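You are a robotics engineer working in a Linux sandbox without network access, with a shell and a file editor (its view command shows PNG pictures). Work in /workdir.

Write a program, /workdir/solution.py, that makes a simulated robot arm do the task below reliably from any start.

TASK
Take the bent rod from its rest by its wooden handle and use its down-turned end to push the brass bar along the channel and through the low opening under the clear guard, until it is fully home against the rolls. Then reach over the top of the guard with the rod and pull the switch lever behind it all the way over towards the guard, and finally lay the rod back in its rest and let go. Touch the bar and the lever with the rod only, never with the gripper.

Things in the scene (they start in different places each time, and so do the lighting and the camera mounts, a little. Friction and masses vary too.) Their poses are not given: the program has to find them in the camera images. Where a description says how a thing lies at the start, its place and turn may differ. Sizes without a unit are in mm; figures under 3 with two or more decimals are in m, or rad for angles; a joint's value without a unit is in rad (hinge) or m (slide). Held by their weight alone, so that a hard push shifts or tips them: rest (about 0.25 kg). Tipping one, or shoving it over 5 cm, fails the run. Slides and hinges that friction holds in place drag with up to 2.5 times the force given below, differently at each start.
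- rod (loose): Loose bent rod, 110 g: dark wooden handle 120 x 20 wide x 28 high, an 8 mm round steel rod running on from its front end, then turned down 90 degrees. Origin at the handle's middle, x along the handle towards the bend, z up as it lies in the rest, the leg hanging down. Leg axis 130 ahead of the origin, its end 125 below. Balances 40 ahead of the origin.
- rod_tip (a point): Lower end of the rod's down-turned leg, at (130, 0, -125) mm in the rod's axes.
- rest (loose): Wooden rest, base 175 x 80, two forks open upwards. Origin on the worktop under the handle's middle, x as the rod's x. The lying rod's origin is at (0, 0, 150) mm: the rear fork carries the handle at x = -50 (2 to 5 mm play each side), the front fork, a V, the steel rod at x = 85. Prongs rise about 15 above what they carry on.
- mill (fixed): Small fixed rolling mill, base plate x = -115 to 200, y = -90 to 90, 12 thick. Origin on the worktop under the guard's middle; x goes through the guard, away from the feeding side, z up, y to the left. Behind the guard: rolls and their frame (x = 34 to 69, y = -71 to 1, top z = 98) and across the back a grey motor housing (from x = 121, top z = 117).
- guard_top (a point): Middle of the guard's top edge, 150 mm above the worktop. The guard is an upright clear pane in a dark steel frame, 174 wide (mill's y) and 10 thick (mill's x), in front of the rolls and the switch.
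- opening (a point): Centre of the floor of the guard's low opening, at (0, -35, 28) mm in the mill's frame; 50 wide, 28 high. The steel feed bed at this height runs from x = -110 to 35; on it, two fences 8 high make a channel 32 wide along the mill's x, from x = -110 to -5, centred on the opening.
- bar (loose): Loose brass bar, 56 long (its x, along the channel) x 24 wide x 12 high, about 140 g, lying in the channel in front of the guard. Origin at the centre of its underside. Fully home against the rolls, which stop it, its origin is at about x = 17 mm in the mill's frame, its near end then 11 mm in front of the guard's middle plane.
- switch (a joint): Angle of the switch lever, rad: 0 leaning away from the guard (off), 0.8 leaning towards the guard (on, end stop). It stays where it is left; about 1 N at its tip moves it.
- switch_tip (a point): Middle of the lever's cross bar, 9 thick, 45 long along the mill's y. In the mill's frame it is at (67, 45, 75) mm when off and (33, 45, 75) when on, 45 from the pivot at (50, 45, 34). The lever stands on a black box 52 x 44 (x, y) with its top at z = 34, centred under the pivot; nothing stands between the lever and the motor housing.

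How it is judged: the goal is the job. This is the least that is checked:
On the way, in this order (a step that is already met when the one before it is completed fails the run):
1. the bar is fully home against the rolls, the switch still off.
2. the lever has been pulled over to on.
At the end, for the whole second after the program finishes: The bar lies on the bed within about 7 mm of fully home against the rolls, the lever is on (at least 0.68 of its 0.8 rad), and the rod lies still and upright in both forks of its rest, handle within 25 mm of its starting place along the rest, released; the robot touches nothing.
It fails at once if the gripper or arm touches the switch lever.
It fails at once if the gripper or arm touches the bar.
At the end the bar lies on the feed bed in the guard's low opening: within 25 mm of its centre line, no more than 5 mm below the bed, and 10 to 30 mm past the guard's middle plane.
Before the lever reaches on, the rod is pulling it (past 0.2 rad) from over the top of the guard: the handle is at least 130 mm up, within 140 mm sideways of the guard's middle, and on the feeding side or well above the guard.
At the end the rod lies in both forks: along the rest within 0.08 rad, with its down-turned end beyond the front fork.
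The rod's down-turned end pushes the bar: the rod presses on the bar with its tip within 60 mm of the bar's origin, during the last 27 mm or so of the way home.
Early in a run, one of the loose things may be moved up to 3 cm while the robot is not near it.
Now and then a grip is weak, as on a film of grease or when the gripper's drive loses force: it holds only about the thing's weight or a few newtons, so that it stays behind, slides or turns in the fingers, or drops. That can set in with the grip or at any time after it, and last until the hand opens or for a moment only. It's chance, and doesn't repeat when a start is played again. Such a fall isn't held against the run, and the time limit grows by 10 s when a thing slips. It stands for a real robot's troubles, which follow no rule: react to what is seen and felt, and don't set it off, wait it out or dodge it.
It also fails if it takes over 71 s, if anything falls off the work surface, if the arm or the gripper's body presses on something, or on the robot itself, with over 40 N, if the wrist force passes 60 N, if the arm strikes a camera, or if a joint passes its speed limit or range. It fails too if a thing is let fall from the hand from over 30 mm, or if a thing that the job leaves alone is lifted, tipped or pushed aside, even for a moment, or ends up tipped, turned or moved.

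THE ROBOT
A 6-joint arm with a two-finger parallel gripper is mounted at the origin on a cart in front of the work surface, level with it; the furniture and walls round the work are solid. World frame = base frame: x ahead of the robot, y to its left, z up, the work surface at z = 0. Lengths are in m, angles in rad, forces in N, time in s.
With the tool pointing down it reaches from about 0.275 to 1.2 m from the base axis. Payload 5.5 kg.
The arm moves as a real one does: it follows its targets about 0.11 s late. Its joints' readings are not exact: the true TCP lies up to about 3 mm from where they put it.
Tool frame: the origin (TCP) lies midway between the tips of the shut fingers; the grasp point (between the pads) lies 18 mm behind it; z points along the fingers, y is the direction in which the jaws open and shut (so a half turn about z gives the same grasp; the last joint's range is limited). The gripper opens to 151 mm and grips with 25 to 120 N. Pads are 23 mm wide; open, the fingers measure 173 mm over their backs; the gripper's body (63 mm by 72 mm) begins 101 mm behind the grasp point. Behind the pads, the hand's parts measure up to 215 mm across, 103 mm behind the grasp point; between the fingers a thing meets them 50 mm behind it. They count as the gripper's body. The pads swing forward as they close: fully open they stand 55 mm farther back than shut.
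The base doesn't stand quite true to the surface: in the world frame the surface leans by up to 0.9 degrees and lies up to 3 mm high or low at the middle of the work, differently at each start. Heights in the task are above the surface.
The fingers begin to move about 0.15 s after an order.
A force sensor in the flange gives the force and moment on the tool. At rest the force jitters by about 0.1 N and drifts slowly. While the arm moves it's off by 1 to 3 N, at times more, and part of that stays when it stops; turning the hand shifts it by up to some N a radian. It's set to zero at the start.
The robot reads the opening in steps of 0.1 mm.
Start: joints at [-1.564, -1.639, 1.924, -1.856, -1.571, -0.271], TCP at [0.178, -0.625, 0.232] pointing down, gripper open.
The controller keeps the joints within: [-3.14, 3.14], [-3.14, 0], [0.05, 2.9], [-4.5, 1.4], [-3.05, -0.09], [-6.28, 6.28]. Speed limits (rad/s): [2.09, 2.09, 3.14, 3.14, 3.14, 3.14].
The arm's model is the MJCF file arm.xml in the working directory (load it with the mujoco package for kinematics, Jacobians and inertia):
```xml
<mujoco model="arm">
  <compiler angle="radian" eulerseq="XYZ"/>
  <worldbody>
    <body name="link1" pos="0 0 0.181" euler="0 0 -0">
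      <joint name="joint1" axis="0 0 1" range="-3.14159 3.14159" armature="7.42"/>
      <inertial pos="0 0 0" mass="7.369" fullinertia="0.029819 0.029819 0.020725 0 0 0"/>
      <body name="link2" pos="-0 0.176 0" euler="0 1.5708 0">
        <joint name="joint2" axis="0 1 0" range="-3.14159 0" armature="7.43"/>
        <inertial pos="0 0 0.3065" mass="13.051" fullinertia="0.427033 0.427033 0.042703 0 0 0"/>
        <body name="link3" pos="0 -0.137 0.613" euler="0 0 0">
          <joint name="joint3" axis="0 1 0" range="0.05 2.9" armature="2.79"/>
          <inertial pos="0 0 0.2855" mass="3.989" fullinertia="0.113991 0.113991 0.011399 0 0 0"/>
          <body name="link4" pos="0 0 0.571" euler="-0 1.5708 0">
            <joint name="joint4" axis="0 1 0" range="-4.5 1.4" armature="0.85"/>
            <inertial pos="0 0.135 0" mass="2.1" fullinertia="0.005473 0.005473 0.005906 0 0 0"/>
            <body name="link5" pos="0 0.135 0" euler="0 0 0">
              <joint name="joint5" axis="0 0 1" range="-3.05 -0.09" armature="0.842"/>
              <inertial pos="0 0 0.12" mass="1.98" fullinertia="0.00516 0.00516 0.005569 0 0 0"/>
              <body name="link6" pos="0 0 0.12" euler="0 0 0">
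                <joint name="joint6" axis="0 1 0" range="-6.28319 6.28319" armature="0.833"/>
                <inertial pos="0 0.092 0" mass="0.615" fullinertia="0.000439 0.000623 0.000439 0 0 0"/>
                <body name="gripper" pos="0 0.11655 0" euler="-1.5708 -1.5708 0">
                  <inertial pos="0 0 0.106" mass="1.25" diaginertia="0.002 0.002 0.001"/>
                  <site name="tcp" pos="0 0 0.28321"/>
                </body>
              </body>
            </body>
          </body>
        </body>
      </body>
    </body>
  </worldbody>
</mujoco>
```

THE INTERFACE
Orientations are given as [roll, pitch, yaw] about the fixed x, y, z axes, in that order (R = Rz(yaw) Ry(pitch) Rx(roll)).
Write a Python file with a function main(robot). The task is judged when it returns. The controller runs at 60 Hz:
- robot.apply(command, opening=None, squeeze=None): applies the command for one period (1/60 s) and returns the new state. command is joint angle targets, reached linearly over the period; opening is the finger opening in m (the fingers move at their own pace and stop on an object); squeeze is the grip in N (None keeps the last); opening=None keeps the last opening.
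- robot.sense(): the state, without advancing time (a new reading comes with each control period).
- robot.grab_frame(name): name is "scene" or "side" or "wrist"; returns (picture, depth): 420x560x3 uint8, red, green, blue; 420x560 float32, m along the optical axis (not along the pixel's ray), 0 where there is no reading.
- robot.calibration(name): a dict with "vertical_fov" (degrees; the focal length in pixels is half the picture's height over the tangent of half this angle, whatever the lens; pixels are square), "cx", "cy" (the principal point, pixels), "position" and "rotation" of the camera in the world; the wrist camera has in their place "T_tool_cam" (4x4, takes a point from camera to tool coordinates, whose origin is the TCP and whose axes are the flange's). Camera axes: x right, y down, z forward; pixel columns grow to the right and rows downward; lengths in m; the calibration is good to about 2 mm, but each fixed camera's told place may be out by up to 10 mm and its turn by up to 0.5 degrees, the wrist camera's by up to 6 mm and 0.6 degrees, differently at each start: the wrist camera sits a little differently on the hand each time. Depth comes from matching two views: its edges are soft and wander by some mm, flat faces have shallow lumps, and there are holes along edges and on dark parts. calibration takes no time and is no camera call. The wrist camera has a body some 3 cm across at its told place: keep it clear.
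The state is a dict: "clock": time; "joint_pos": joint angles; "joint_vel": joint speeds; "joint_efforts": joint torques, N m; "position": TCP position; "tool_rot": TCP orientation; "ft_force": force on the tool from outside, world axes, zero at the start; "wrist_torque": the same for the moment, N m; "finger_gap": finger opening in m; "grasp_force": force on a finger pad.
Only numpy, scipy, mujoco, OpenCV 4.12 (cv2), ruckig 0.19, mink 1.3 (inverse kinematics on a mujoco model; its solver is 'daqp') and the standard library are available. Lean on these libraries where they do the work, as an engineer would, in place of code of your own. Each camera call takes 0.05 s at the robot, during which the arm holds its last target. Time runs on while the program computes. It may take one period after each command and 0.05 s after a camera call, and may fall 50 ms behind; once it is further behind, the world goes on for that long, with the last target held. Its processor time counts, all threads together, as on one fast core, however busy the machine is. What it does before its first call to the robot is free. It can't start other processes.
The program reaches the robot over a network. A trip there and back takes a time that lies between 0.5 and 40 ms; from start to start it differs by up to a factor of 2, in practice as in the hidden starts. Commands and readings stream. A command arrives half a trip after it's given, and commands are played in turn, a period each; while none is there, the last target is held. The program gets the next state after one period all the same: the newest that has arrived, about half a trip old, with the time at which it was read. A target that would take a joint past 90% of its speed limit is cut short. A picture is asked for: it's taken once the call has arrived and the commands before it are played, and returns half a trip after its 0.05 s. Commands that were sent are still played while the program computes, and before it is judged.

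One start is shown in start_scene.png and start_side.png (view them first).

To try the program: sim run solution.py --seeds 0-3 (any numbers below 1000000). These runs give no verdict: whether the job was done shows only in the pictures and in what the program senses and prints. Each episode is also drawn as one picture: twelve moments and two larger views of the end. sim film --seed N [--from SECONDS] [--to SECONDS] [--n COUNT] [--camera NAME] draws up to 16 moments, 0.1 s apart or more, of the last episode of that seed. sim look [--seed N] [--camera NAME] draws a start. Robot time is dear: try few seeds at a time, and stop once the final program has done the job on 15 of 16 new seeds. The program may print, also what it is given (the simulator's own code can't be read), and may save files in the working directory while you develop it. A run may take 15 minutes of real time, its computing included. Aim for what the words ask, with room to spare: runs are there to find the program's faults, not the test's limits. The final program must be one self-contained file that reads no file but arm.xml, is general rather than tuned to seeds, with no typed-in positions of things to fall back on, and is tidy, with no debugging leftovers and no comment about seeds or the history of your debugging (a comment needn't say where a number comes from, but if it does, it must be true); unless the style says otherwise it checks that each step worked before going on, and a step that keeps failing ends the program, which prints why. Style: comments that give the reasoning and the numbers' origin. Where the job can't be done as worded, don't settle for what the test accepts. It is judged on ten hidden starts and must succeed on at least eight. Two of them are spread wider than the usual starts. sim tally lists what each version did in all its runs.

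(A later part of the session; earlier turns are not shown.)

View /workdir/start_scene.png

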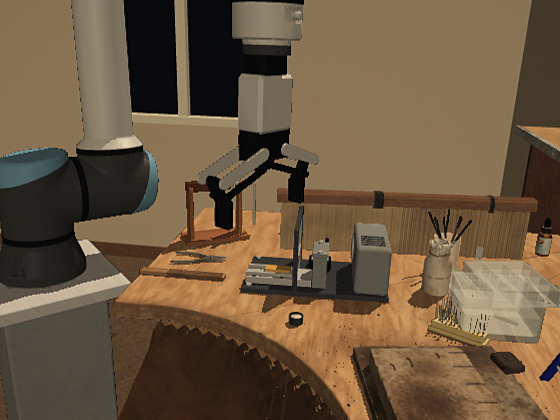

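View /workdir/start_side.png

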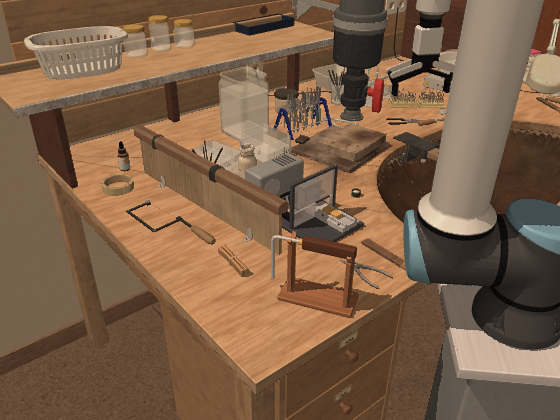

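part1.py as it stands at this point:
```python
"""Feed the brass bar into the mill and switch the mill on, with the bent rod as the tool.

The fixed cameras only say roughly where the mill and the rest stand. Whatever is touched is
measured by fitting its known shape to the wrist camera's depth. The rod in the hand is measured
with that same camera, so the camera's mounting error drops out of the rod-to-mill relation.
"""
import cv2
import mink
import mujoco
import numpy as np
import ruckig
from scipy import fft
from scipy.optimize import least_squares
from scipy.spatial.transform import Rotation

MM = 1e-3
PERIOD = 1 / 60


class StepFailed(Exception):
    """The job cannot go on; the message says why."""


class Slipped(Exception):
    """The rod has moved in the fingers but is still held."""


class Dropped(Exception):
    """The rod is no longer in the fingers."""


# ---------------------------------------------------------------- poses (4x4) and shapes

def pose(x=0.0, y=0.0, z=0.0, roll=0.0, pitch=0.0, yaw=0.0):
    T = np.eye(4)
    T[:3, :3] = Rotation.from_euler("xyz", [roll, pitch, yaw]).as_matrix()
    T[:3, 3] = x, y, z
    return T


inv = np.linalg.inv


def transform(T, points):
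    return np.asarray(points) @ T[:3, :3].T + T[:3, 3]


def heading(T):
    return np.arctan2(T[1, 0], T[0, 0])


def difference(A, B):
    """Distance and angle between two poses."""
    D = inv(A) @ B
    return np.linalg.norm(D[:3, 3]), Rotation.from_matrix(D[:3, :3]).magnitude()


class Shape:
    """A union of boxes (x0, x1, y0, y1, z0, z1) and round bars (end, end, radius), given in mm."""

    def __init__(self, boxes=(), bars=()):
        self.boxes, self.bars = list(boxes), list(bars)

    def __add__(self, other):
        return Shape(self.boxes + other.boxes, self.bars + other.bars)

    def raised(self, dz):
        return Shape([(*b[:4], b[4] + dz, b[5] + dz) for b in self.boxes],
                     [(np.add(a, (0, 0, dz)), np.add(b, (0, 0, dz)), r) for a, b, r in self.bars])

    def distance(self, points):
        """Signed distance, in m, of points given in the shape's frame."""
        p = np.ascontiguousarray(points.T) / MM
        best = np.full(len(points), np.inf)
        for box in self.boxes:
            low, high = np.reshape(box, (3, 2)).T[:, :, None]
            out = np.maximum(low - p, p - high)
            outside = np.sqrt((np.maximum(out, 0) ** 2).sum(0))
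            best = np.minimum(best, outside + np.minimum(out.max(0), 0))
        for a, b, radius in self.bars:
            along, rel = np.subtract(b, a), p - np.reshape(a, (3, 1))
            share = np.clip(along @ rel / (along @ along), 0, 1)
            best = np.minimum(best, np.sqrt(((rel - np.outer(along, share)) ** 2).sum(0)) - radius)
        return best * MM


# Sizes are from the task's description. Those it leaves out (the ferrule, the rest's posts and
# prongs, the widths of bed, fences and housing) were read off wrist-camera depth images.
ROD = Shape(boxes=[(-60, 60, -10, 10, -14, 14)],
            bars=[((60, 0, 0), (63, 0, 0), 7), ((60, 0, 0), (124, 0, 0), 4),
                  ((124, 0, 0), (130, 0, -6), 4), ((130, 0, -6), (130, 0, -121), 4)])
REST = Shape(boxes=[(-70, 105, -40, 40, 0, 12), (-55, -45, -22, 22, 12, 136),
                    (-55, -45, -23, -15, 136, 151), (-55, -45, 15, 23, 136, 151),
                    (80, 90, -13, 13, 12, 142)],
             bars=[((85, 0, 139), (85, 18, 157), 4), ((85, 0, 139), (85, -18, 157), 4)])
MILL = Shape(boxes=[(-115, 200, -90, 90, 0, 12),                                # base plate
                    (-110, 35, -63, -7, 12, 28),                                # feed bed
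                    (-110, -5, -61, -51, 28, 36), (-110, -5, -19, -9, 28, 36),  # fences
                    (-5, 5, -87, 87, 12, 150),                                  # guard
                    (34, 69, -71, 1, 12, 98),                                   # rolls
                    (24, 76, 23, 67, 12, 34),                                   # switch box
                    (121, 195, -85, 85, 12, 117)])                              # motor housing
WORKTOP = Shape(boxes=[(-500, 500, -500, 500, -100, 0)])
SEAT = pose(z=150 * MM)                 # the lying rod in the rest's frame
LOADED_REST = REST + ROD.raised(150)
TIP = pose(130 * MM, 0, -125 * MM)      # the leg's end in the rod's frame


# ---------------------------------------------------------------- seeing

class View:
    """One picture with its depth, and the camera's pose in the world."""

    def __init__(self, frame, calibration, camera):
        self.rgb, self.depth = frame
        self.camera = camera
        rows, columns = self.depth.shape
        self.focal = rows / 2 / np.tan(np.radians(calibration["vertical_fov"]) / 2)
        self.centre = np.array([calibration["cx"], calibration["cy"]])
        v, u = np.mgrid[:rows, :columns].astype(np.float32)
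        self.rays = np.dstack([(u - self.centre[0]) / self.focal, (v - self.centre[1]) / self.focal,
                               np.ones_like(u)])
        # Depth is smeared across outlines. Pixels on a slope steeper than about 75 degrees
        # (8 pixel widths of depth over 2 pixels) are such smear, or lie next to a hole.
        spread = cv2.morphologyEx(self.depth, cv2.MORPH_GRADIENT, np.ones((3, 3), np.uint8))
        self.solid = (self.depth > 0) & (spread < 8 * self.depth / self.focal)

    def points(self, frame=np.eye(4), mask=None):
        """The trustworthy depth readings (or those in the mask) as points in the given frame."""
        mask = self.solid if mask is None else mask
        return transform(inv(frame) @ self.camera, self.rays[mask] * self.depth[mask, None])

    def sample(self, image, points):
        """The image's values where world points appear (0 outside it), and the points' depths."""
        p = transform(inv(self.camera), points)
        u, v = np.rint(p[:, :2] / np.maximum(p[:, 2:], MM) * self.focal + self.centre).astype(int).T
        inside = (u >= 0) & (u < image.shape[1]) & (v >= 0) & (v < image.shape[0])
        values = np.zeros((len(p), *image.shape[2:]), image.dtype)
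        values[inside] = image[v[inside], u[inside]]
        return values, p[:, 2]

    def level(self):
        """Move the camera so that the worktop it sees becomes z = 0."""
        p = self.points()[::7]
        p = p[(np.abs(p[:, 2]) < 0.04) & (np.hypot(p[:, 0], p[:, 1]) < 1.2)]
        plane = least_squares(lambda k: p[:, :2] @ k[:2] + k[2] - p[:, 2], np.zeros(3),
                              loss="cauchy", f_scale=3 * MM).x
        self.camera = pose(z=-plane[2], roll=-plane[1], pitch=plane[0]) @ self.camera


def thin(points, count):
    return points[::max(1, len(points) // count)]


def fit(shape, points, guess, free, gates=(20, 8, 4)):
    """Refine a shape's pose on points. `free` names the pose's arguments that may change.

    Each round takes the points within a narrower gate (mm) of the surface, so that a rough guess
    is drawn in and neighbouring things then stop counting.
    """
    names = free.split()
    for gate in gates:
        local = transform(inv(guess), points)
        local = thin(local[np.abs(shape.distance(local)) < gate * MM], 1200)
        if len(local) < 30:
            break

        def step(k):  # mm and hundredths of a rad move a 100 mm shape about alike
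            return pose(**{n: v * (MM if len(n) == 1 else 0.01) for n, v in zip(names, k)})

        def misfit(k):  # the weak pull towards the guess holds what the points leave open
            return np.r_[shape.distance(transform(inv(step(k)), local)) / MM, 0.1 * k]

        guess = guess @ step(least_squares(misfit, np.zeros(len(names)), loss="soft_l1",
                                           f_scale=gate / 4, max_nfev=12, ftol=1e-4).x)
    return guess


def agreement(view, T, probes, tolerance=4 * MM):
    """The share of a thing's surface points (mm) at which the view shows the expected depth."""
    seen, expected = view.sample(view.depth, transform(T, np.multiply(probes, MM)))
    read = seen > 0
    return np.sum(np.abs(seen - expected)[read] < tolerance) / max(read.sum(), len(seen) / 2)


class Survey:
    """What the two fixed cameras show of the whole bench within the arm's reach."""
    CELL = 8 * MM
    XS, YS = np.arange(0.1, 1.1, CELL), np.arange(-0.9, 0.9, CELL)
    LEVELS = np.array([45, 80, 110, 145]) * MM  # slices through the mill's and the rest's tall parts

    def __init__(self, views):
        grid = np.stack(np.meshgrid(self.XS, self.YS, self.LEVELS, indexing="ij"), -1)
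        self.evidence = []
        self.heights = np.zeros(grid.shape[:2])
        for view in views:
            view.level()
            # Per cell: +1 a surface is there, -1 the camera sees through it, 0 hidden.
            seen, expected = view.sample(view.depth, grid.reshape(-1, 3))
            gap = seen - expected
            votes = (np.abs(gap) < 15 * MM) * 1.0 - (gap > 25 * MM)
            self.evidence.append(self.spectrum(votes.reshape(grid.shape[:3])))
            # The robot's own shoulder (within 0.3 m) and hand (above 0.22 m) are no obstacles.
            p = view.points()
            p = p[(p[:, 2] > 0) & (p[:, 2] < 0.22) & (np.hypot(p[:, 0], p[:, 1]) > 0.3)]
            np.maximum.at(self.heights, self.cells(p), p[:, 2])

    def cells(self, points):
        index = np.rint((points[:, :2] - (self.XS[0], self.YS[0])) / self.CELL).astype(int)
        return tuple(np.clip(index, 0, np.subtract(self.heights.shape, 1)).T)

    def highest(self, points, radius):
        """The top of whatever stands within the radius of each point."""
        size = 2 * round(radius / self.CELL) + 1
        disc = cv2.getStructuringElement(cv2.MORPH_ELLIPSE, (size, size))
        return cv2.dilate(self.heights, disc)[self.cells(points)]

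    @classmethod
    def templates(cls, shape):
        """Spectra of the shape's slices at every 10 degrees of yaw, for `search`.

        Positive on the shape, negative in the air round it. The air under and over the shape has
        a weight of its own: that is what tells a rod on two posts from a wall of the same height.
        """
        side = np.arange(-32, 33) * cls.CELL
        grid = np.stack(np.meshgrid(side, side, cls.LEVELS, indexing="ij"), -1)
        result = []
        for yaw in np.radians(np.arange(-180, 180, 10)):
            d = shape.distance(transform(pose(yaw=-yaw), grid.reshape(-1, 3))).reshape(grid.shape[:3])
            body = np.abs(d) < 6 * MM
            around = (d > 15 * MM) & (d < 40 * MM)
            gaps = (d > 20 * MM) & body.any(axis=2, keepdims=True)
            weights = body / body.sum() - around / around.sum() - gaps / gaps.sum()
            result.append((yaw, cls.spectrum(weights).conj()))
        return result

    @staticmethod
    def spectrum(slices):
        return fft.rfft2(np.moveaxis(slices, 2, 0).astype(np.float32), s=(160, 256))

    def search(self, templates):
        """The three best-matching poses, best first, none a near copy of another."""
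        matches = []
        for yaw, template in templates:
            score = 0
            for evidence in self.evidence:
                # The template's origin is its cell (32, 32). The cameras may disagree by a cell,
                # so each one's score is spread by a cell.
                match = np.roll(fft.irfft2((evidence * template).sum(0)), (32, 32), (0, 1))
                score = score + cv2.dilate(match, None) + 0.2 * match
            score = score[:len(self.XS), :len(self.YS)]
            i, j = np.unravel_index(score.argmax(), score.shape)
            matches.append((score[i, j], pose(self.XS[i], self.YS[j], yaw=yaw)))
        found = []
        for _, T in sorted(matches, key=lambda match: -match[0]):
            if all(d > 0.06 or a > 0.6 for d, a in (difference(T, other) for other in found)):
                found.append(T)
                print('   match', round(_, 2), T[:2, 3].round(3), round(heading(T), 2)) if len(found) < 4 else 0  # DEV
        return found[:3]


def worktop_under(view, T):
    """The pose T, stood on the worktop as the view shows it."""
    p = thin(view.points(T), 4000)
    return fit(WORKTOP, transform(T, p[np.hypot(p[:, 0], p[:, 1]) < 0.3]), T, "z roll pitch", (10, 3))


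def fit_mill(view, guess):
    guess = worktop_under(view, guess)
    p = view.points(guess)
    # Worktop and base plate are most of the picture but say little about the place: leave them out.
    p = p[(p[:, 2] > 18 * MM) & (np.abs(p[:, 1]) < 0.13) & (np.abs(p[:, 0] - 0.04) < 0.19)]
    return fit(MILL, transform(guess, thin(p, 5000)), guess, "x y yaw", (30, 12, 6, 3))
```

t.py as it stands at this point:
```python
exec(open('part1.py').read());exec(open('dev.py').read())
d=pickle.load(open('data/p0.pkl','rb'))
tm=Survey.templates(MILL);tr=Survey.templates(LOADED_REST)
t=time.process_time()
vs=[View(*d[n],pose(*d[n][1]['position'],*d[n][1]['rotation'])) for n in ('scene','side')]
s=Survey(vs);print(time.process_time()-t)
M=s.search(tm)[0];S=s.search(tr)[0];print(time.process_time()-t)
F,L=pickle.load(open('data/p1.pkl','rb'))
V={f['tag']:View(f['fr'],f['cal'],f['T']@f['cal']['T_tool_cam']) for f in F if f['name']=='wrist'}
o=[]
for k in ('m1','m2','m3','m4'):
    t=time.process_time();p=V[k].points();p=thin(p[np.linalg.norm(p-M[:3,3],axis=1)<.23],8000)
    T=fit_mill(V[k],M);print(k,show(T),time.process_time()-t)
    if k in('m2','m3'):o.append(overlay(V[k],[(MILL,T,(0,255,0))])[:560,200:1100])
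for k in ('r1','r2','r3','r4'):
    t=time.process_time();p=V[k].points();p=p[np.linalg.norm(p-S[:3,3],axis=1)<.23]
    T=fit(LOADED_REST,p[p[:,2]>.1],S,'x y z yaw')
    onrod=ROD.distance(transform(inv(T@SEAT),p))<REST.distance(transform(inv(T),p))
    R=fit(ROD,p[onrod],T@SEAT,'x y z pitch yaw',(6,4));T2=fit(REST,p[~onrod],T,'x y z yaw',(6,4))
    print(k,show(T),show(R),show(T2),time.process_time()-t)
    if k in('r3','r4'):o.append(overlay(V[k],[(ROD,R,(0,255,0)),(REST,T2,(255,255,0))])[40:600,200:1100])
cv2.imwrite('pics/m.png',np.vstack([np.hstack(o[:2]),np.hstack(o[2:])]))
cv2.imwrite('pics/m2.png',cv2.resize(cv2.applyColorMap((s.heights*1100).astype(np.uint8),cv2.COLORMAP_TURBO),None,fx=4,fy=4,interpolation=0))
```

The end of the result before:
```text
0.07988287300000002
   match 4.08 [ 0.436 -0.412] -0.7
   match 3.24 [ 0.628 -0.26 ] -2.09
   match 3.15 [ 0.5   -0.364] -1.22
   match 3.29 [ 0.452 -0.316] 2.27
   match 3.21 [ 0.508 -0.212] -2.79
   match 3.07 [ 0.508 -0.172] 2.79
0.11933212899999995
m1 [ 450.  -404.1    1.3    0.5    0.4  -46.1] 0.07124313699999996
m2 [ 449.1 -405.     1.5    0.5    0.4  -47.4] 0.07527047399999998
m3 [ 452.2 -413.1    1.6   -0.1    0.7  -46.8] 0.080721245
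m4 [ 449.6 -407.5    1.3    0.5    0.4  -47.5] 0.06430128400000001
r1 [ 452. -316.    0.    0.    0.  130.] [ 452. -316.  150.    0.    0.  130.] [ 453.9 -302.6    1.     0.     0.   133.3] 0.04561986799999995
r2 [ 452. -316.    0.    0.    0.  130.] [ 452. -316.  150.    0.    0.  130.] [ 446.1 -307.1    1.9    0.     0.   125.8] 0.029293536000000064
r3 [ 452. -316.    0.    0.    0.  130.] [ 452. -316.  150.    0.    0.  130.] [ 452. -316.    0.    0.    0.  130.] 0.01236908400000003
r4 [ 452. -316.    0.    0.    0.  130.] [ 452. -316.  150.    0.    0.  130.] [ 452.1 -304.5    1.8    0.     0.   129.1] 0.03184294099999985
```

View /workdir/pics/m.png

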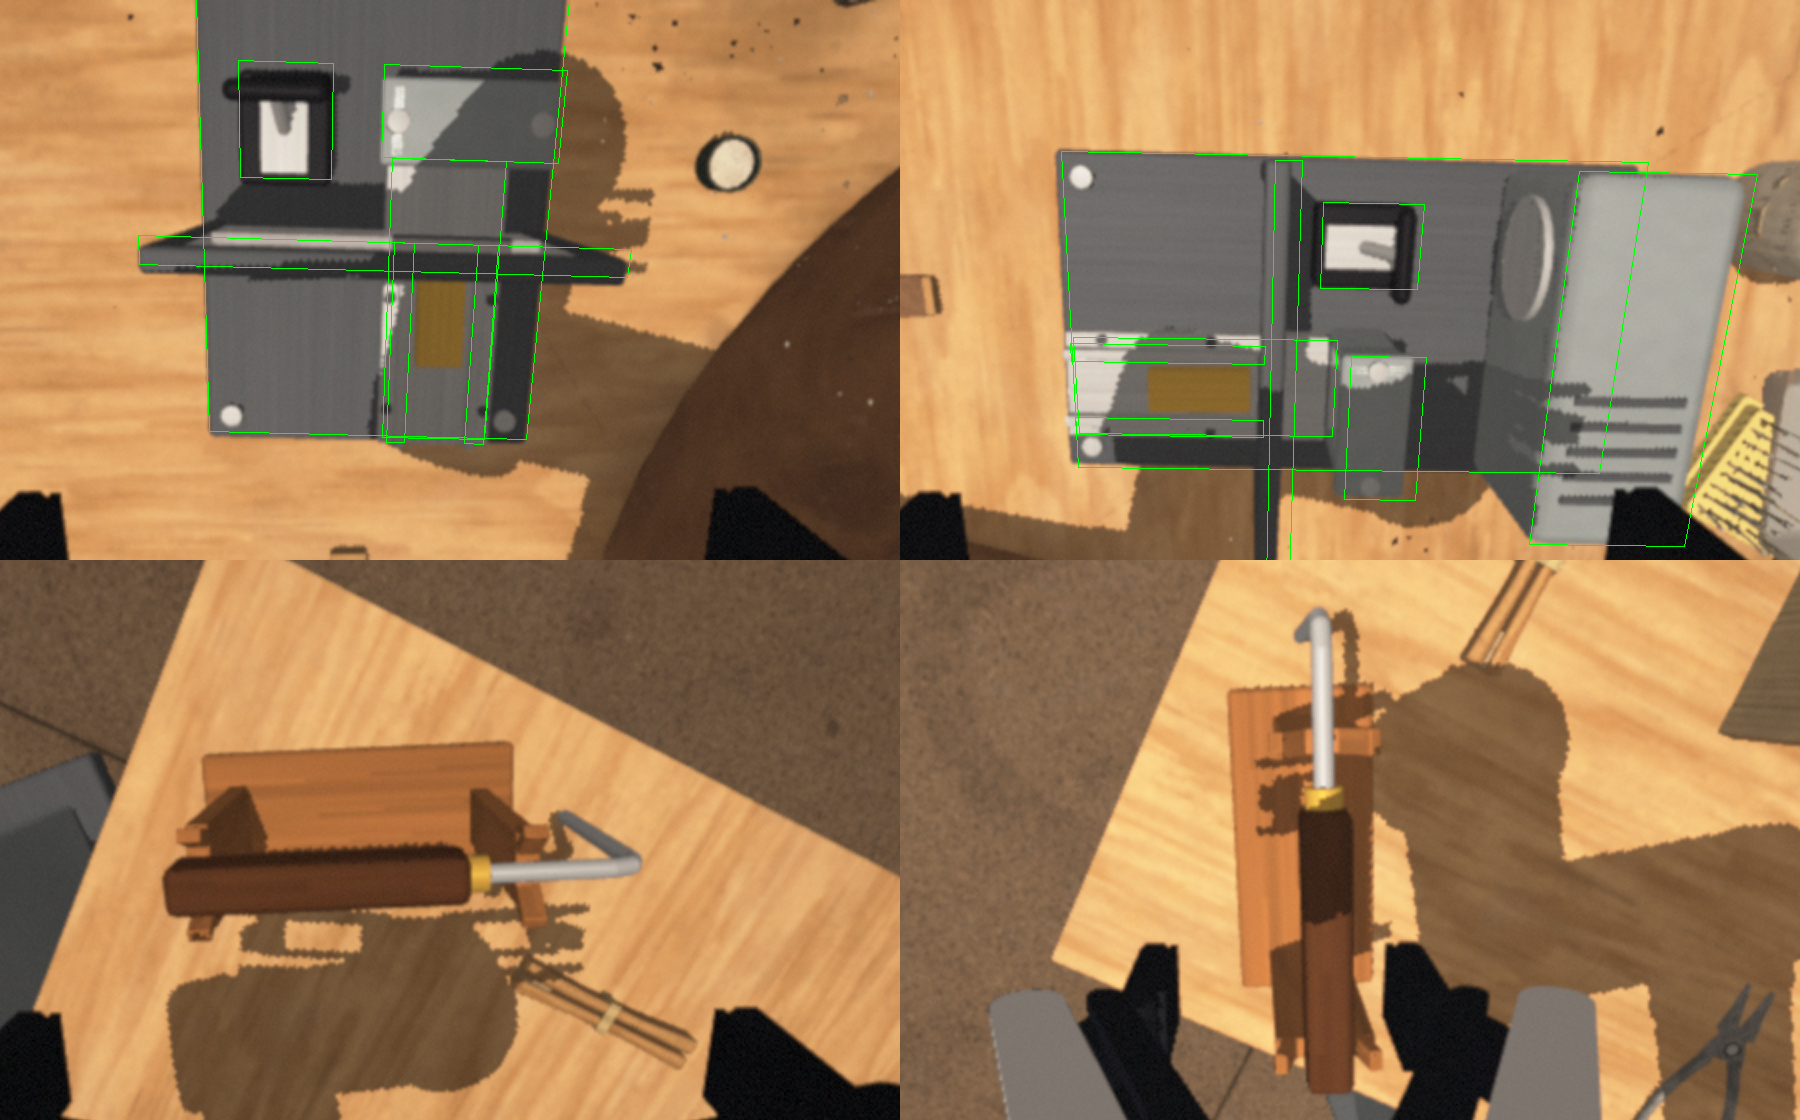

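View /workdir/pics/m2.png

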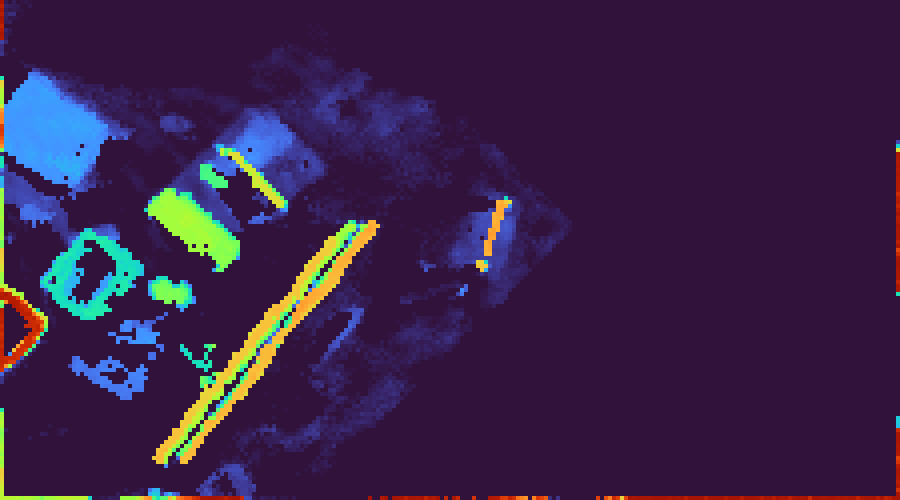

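```bash
cd /workdir; python - <<'E'
s=open('part1.py').read()
a=s.index('class Survey:');b=s.index('def worktop_under')
s=s[:a]+'''def snap_to_edges(view, edges, guess, free):
    """Refine a pose, already good to some mm, on the colour edges near the thing's own edges (mm)."""
    ends = np.multiply(edges, MM)
    points = np.vstack([np.linspace(a, b, int(np.linalg.norm(b - a) / (4 * MM))) for a, b in ends])
    along = np.vstack([[b - a] * int(np.linalg.norm(b - a) / (4 * MM)) for a, b in ends])
    # On a log scale an edge is as strong in shadow as in light.
    image = np.log(view.rgb.astype(np.float32) + 10)
    for reach in (6, 3):
        pixels = view.project(transform(guess, points))[0]
        tangent = view.project(transform(guess, points + 0.01 * along))[0] - pixels
        normal = tangent[:, ::-1] * (1, -1) / np.linalg.norm(tangent, axis=1, keepdims=True)
        offsets = np.arange(-reach - 1, reach + 1.1, 0.5)
        line = (pixels[:, None] + offsets[:, None] * normal[:, None]).astype(np.float32)
        profile = cv2.remap(image, line, None, cv2.INTER_LINEAR, borderMode=cv2.BORDER_REPLICATE)
        contrast = np.linalg.norm(profile[:, 4:] - profile[:, :-4], axis=2)
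        shift, clear = offsets[2:-2][contrast.argmax(1)], contrast.max(1) > 0.15

        def misfit(T):
            moved = ((view.project(transform(T, points))[0] - pixels) * normal).sum(1)
            return (moved - shift)[clear]

        guess = adjust(misfit, guess, free, reach / 4)
    return guess


class Survey:
    """A height map of the bench within the arm's reach, from the two fixed cameras."""
    CELL = 8 * MM
    XS, YS = np.arange(0.1, 1.2, CELL), np.arange(-0.9, 0.9, CELL)

    def __init__(self, views):
        self.heights = np.zeros((len(self.XS), len(self.YS)), np.float32)
        for view in views:
            view.level()
            p = view.points()
            # The robot's own shoulder (within 0.3 m) and hand (above 0.22 m) do not belong in it.
            p = p[(p[:, 2] < 0.22) & (np.hypot(p[:, 0], p[:, 1]) > 0.3)]
            np.maximum.at(self.heights, self.cells(p), p[:, 2])
        self.heights[[0, -1]] = self.heights[:, [0, -1]] = 0  # the rim took all that lies outside

    def cells(self, points):
        index = np.rint((points[:, :2] - (self.XS[0], self.YS[0])) / self.CELL).astype(int)
        return tuple(np.clip(index, 0, np.subtract(self.heights.shape, 1)).T)

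    def highest(self, points, radius):
        """The top of whatever stands within the radius of each point."""
        size = 2 * round(radius / self.CELL) + 1
        disc = cv2.getStructuringElement(cv2.MORPH_ELLIPSE, (size, size))
        return cv2.dilate(self.heights, disc)[self.cells(points)]

    def search(self, tops, away_from=None):
        """The three best places, best first, for a thing with these tall parts (boxes, mm).

        Each part scores the share of its outline that has its height, less what stands tall in
        the air round the thing. Without that a piece of a long wall would pass for the handle.
        """
        side = np.arange(-30, 31) * self.CELL
        grid = np.stack(np.meshgrid(side, side, 0, indexing="ij"), -1).reshape(-1, 3)
        layers = [cv2.dilate(np.float32(np.abs(self.heights - box[5] * MM) < 18 * MM), None) for box in tops]
        layers = np.pad(np.dstack(layers + [np.float32(self.heights > 0.07)]), ((30, 30), (30, 30), (0, 0)))
        allowed = np.ones(self.heights.shape)
        if away_from is not None:
            allowed = np.hypot(self.XS[:, None] - away_from[0], self.YS - away_from[1]) > 0.15
        matches = []
        for yaw in np.radians(np.arange(-180, 180, 10)):
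            local = transform(pose(yaw=-yaw), grid)
            distances = [Shape([(*box[:4], -99, 99)]).distance(local) for box in tops]
            nearest = np.min(distances, axis=0)
            air = (nearest > 18 * MM) & (nearest < 50 * MM)
            template = [(d < 4 * MM) / np.sum(d < 4 * MM) / len(tops) for d in distances] + [-4 * air / air.sum()]
            template = np.float32(template).T.reshape(61, 61, -1)
            score = cv2.matchTemplate(layers, template, cv2.TM_CCORR) * allowed
            i, j = np.unravel_index(score.argmax(), score.shape)
            matches.append((score[i, j], pose(self.XS[i], self.YS[j], yaw=yaw)))
        found = []
        for _, T in sorted(matches, key=lambda match: -match[0]):
            if all(difference(T, other)[0] > 0.08 for other in found):
                found.append(T)
                print('   match', round(_, 2), T[:2, 3].round(3), round(heading(T), 2)) if len(found) < 4 else 0  # DEV
        return found[:3]


'''+s[b:]
s=s.replace('from scipy import fft\n','')
s=s.replace('''    return fit(MILL, transform(guess, thin(p, 5000)), guess, "x y yaw", (30, 12, 6, 3))
''','''    guess = fit(MILL, transform(guess, thin(p, 5000)), guess, "x y yaw", (30, 12, 5))
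    return snap_to_edges(view, MILL_EDGES, guess, "x y yaw")
''')
a=s.index('def fit(shape');b=s.index('def agreement')
s=s[:a]+'''def adjust(misfit, guess, free, scale):
    """The pose near the guess with the least robust misfit. `free` names what may change."""
    def moved(k):  # a mm and a hundredth of a rad move a 100 mm thing about alike
        return guess @ pose(**{name: v * (MM if len(name) == 1 else 0.01) for name, v in zip(free.split(), k)})

    # The weak pull towards the guess holds whatever the data leave open.
    return moved(least_squares(lambda k: np.r_[misfit(moved(k)), 0.1 * k], np.zeros(len(free.split())),
                               loss="soft_l1", f_scale=scale, max_nfev=12, ftol=1e-4).x)


def fit(shape, points, guess, free, gates):
    """Refine a shape's pose on points.

    Each round takes the points within a narrower gate (mm) of the surface, so that a rough guess
    is drawn in and neighbouring things then stop counting.
    """
    for gate in gates:
        near = thin(points[np.abs(shape.distance(transform(inv(guess), points))) < gate * MM], 1000)
        guess = adjust(lambda T: shape.distance(transform(inv(T), near)) / MM, guess, free, gate / 4)
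    return guess


'''+s[b:]
s=s.replace('''    def sample(self''','''    def project(self, points):
        """The pixels and depths at which world points appear."""
        p = transform(inv(self.camera), points)
        return p[:, :2] / np.maximum(p[:, 2:], MM) * self.focal + self.centre, p[:, 2]

    def sample(self''').replace('''        p = transform(inv(self.camera), points)
        u, v = np.rint(p[:, :2] / np.maximum(p[:, 2:], MM) * self.focal + self.centre).astype(int).T
''','''        pixels, depths = self.project(points)
        u, v = np.rint(pixels).astype(int).T
''').replace("np.zeros((len(p), *image","np.zeros((len(u), *image").replace("return values, p[:, 2]","return values, depths")
s=s.replace('''WORKTOP = ''','''MILL_TOPS = MILL.boxes[4], MILL.boxes[5], MILL.boxes[7]
# The base plate's outline against the wood, and the edges of the rolls' frame and the guard's top.
MILL_EDGES = [((-115, -90, 12), (-115, 90, 12)), ((-115, 90, 12), (110, 90, 12)),
              ((-115, -90, 12), (-10, -90, 12)), ((34, -71, 98), (34, 1, 98)),
              ((69, -71, 98), (69, 1, 98)), ((-5, -87, 150), (-5, 87, 150))]
WORKTOP = ''')
open('part1.py','w').write(s)
s=open('t.py').read()
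s=s.replace("tm=Survey.templates(MILL);tr=Survey.templates(LOADED_REST)\n","").replace("M=s.search(tm)[0];S=s.search(tr)[0]","M=s.search(MILL_TOPS)[0];S=s.search([(-60,90,-10,10,136,160)],M[:2,3])[0]")
s=s.replace("T=fit(LOADED_REST,p[p[:,2]>.1],S,'x y z yaw')","""Ts=[fit(LOADED_REST,p[p[:,2]>.1],worktop_under(V[k],S@D),'x y yaw',(30,12,5)) for D in (pose(),pose(.03,yaw=np.pi))]
    sc=[np.mean(abs(LOADED_REST.distance(transform(inv(T),p[p[:,2]>.1])))<.002) for T in Ts];print(sc);T=Ts[np.argmax(sc)]""")
open('t.py','w').write(s)
E
export OMP_NUM_THREADS=1 OPENBLAS_NUM_THREADS=1; python t.py
```

View /workdir/pics/m.png

```text
0.07109787699999998
   match 0.89 [ 0.436 -0.412] -0.7
   match 0.32 [0.564 0.084] 1.22
   match 0.29 [ 0.676 -0.62 ] 2.44
   match 1.0 [0.58  0.076] 2.79
   match 0.33 [0.5   0.132] -0.87
   match 0.23 [ 0.988 -0.548] 1.92
0.39356077799999994
m1 [ 447.5 -402.2    1.3    0.5    0.4  -47.6] 0.07166007799999996
m2 [ 447.2 -402.5    1.5    0.5    0.4  -47.5] 0.07508774500000004
m3 [ 449.2 -409.7    1.6   -0.1    0.7  -47.7] 0.07979831299999995
m4 [ 448.1 -402.1    1.4    0.5    0.4  -47.5] 0.06968822399999985
[np.float64(0.6958355297838693), np.float64(0.9451765946230891)]
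r1 [549.   75.2   5.1   0.7   0.1 -19. ] [549.   73.8 155.5   0.7   0.1 -19.6] [550.7  73.6   5.    0.7   0.1 -17.9] 0.1588731160000001
[np.float64(0.6841823056300268), np.float64(0.9723860589812332)]
r2 [549.6  73.9   5.3   0.7   0.1 -18.8] [549.4  72.7 155.5   0.7   0.  -19.2] [550.   73.3   5.2   0.7   0.1 -18.1] 0.16682513200000004
[np.float64(0.690405001359065), np.float64(0.9836912204403371)]
r3 [553.9  65.7   5.4   0.1   0.4 -17.4] [555.1  64.9 155.7   0.1   0.4 -17.7] [555.1  68.3   5.2   0.1   0.4 -18. ] 0.14616195100000007
[np.float64(0.6283844094019637), np.float64(0.9750074382624219)]
r4 [550.2  76.    5.3   0.6   0.1 -19.6] [549.6  74.6 155.6   0.6   0.2 -19.6] [550.3  75.5   5.2   0.6   0.1 -18.8] 0.13954410699999986
```

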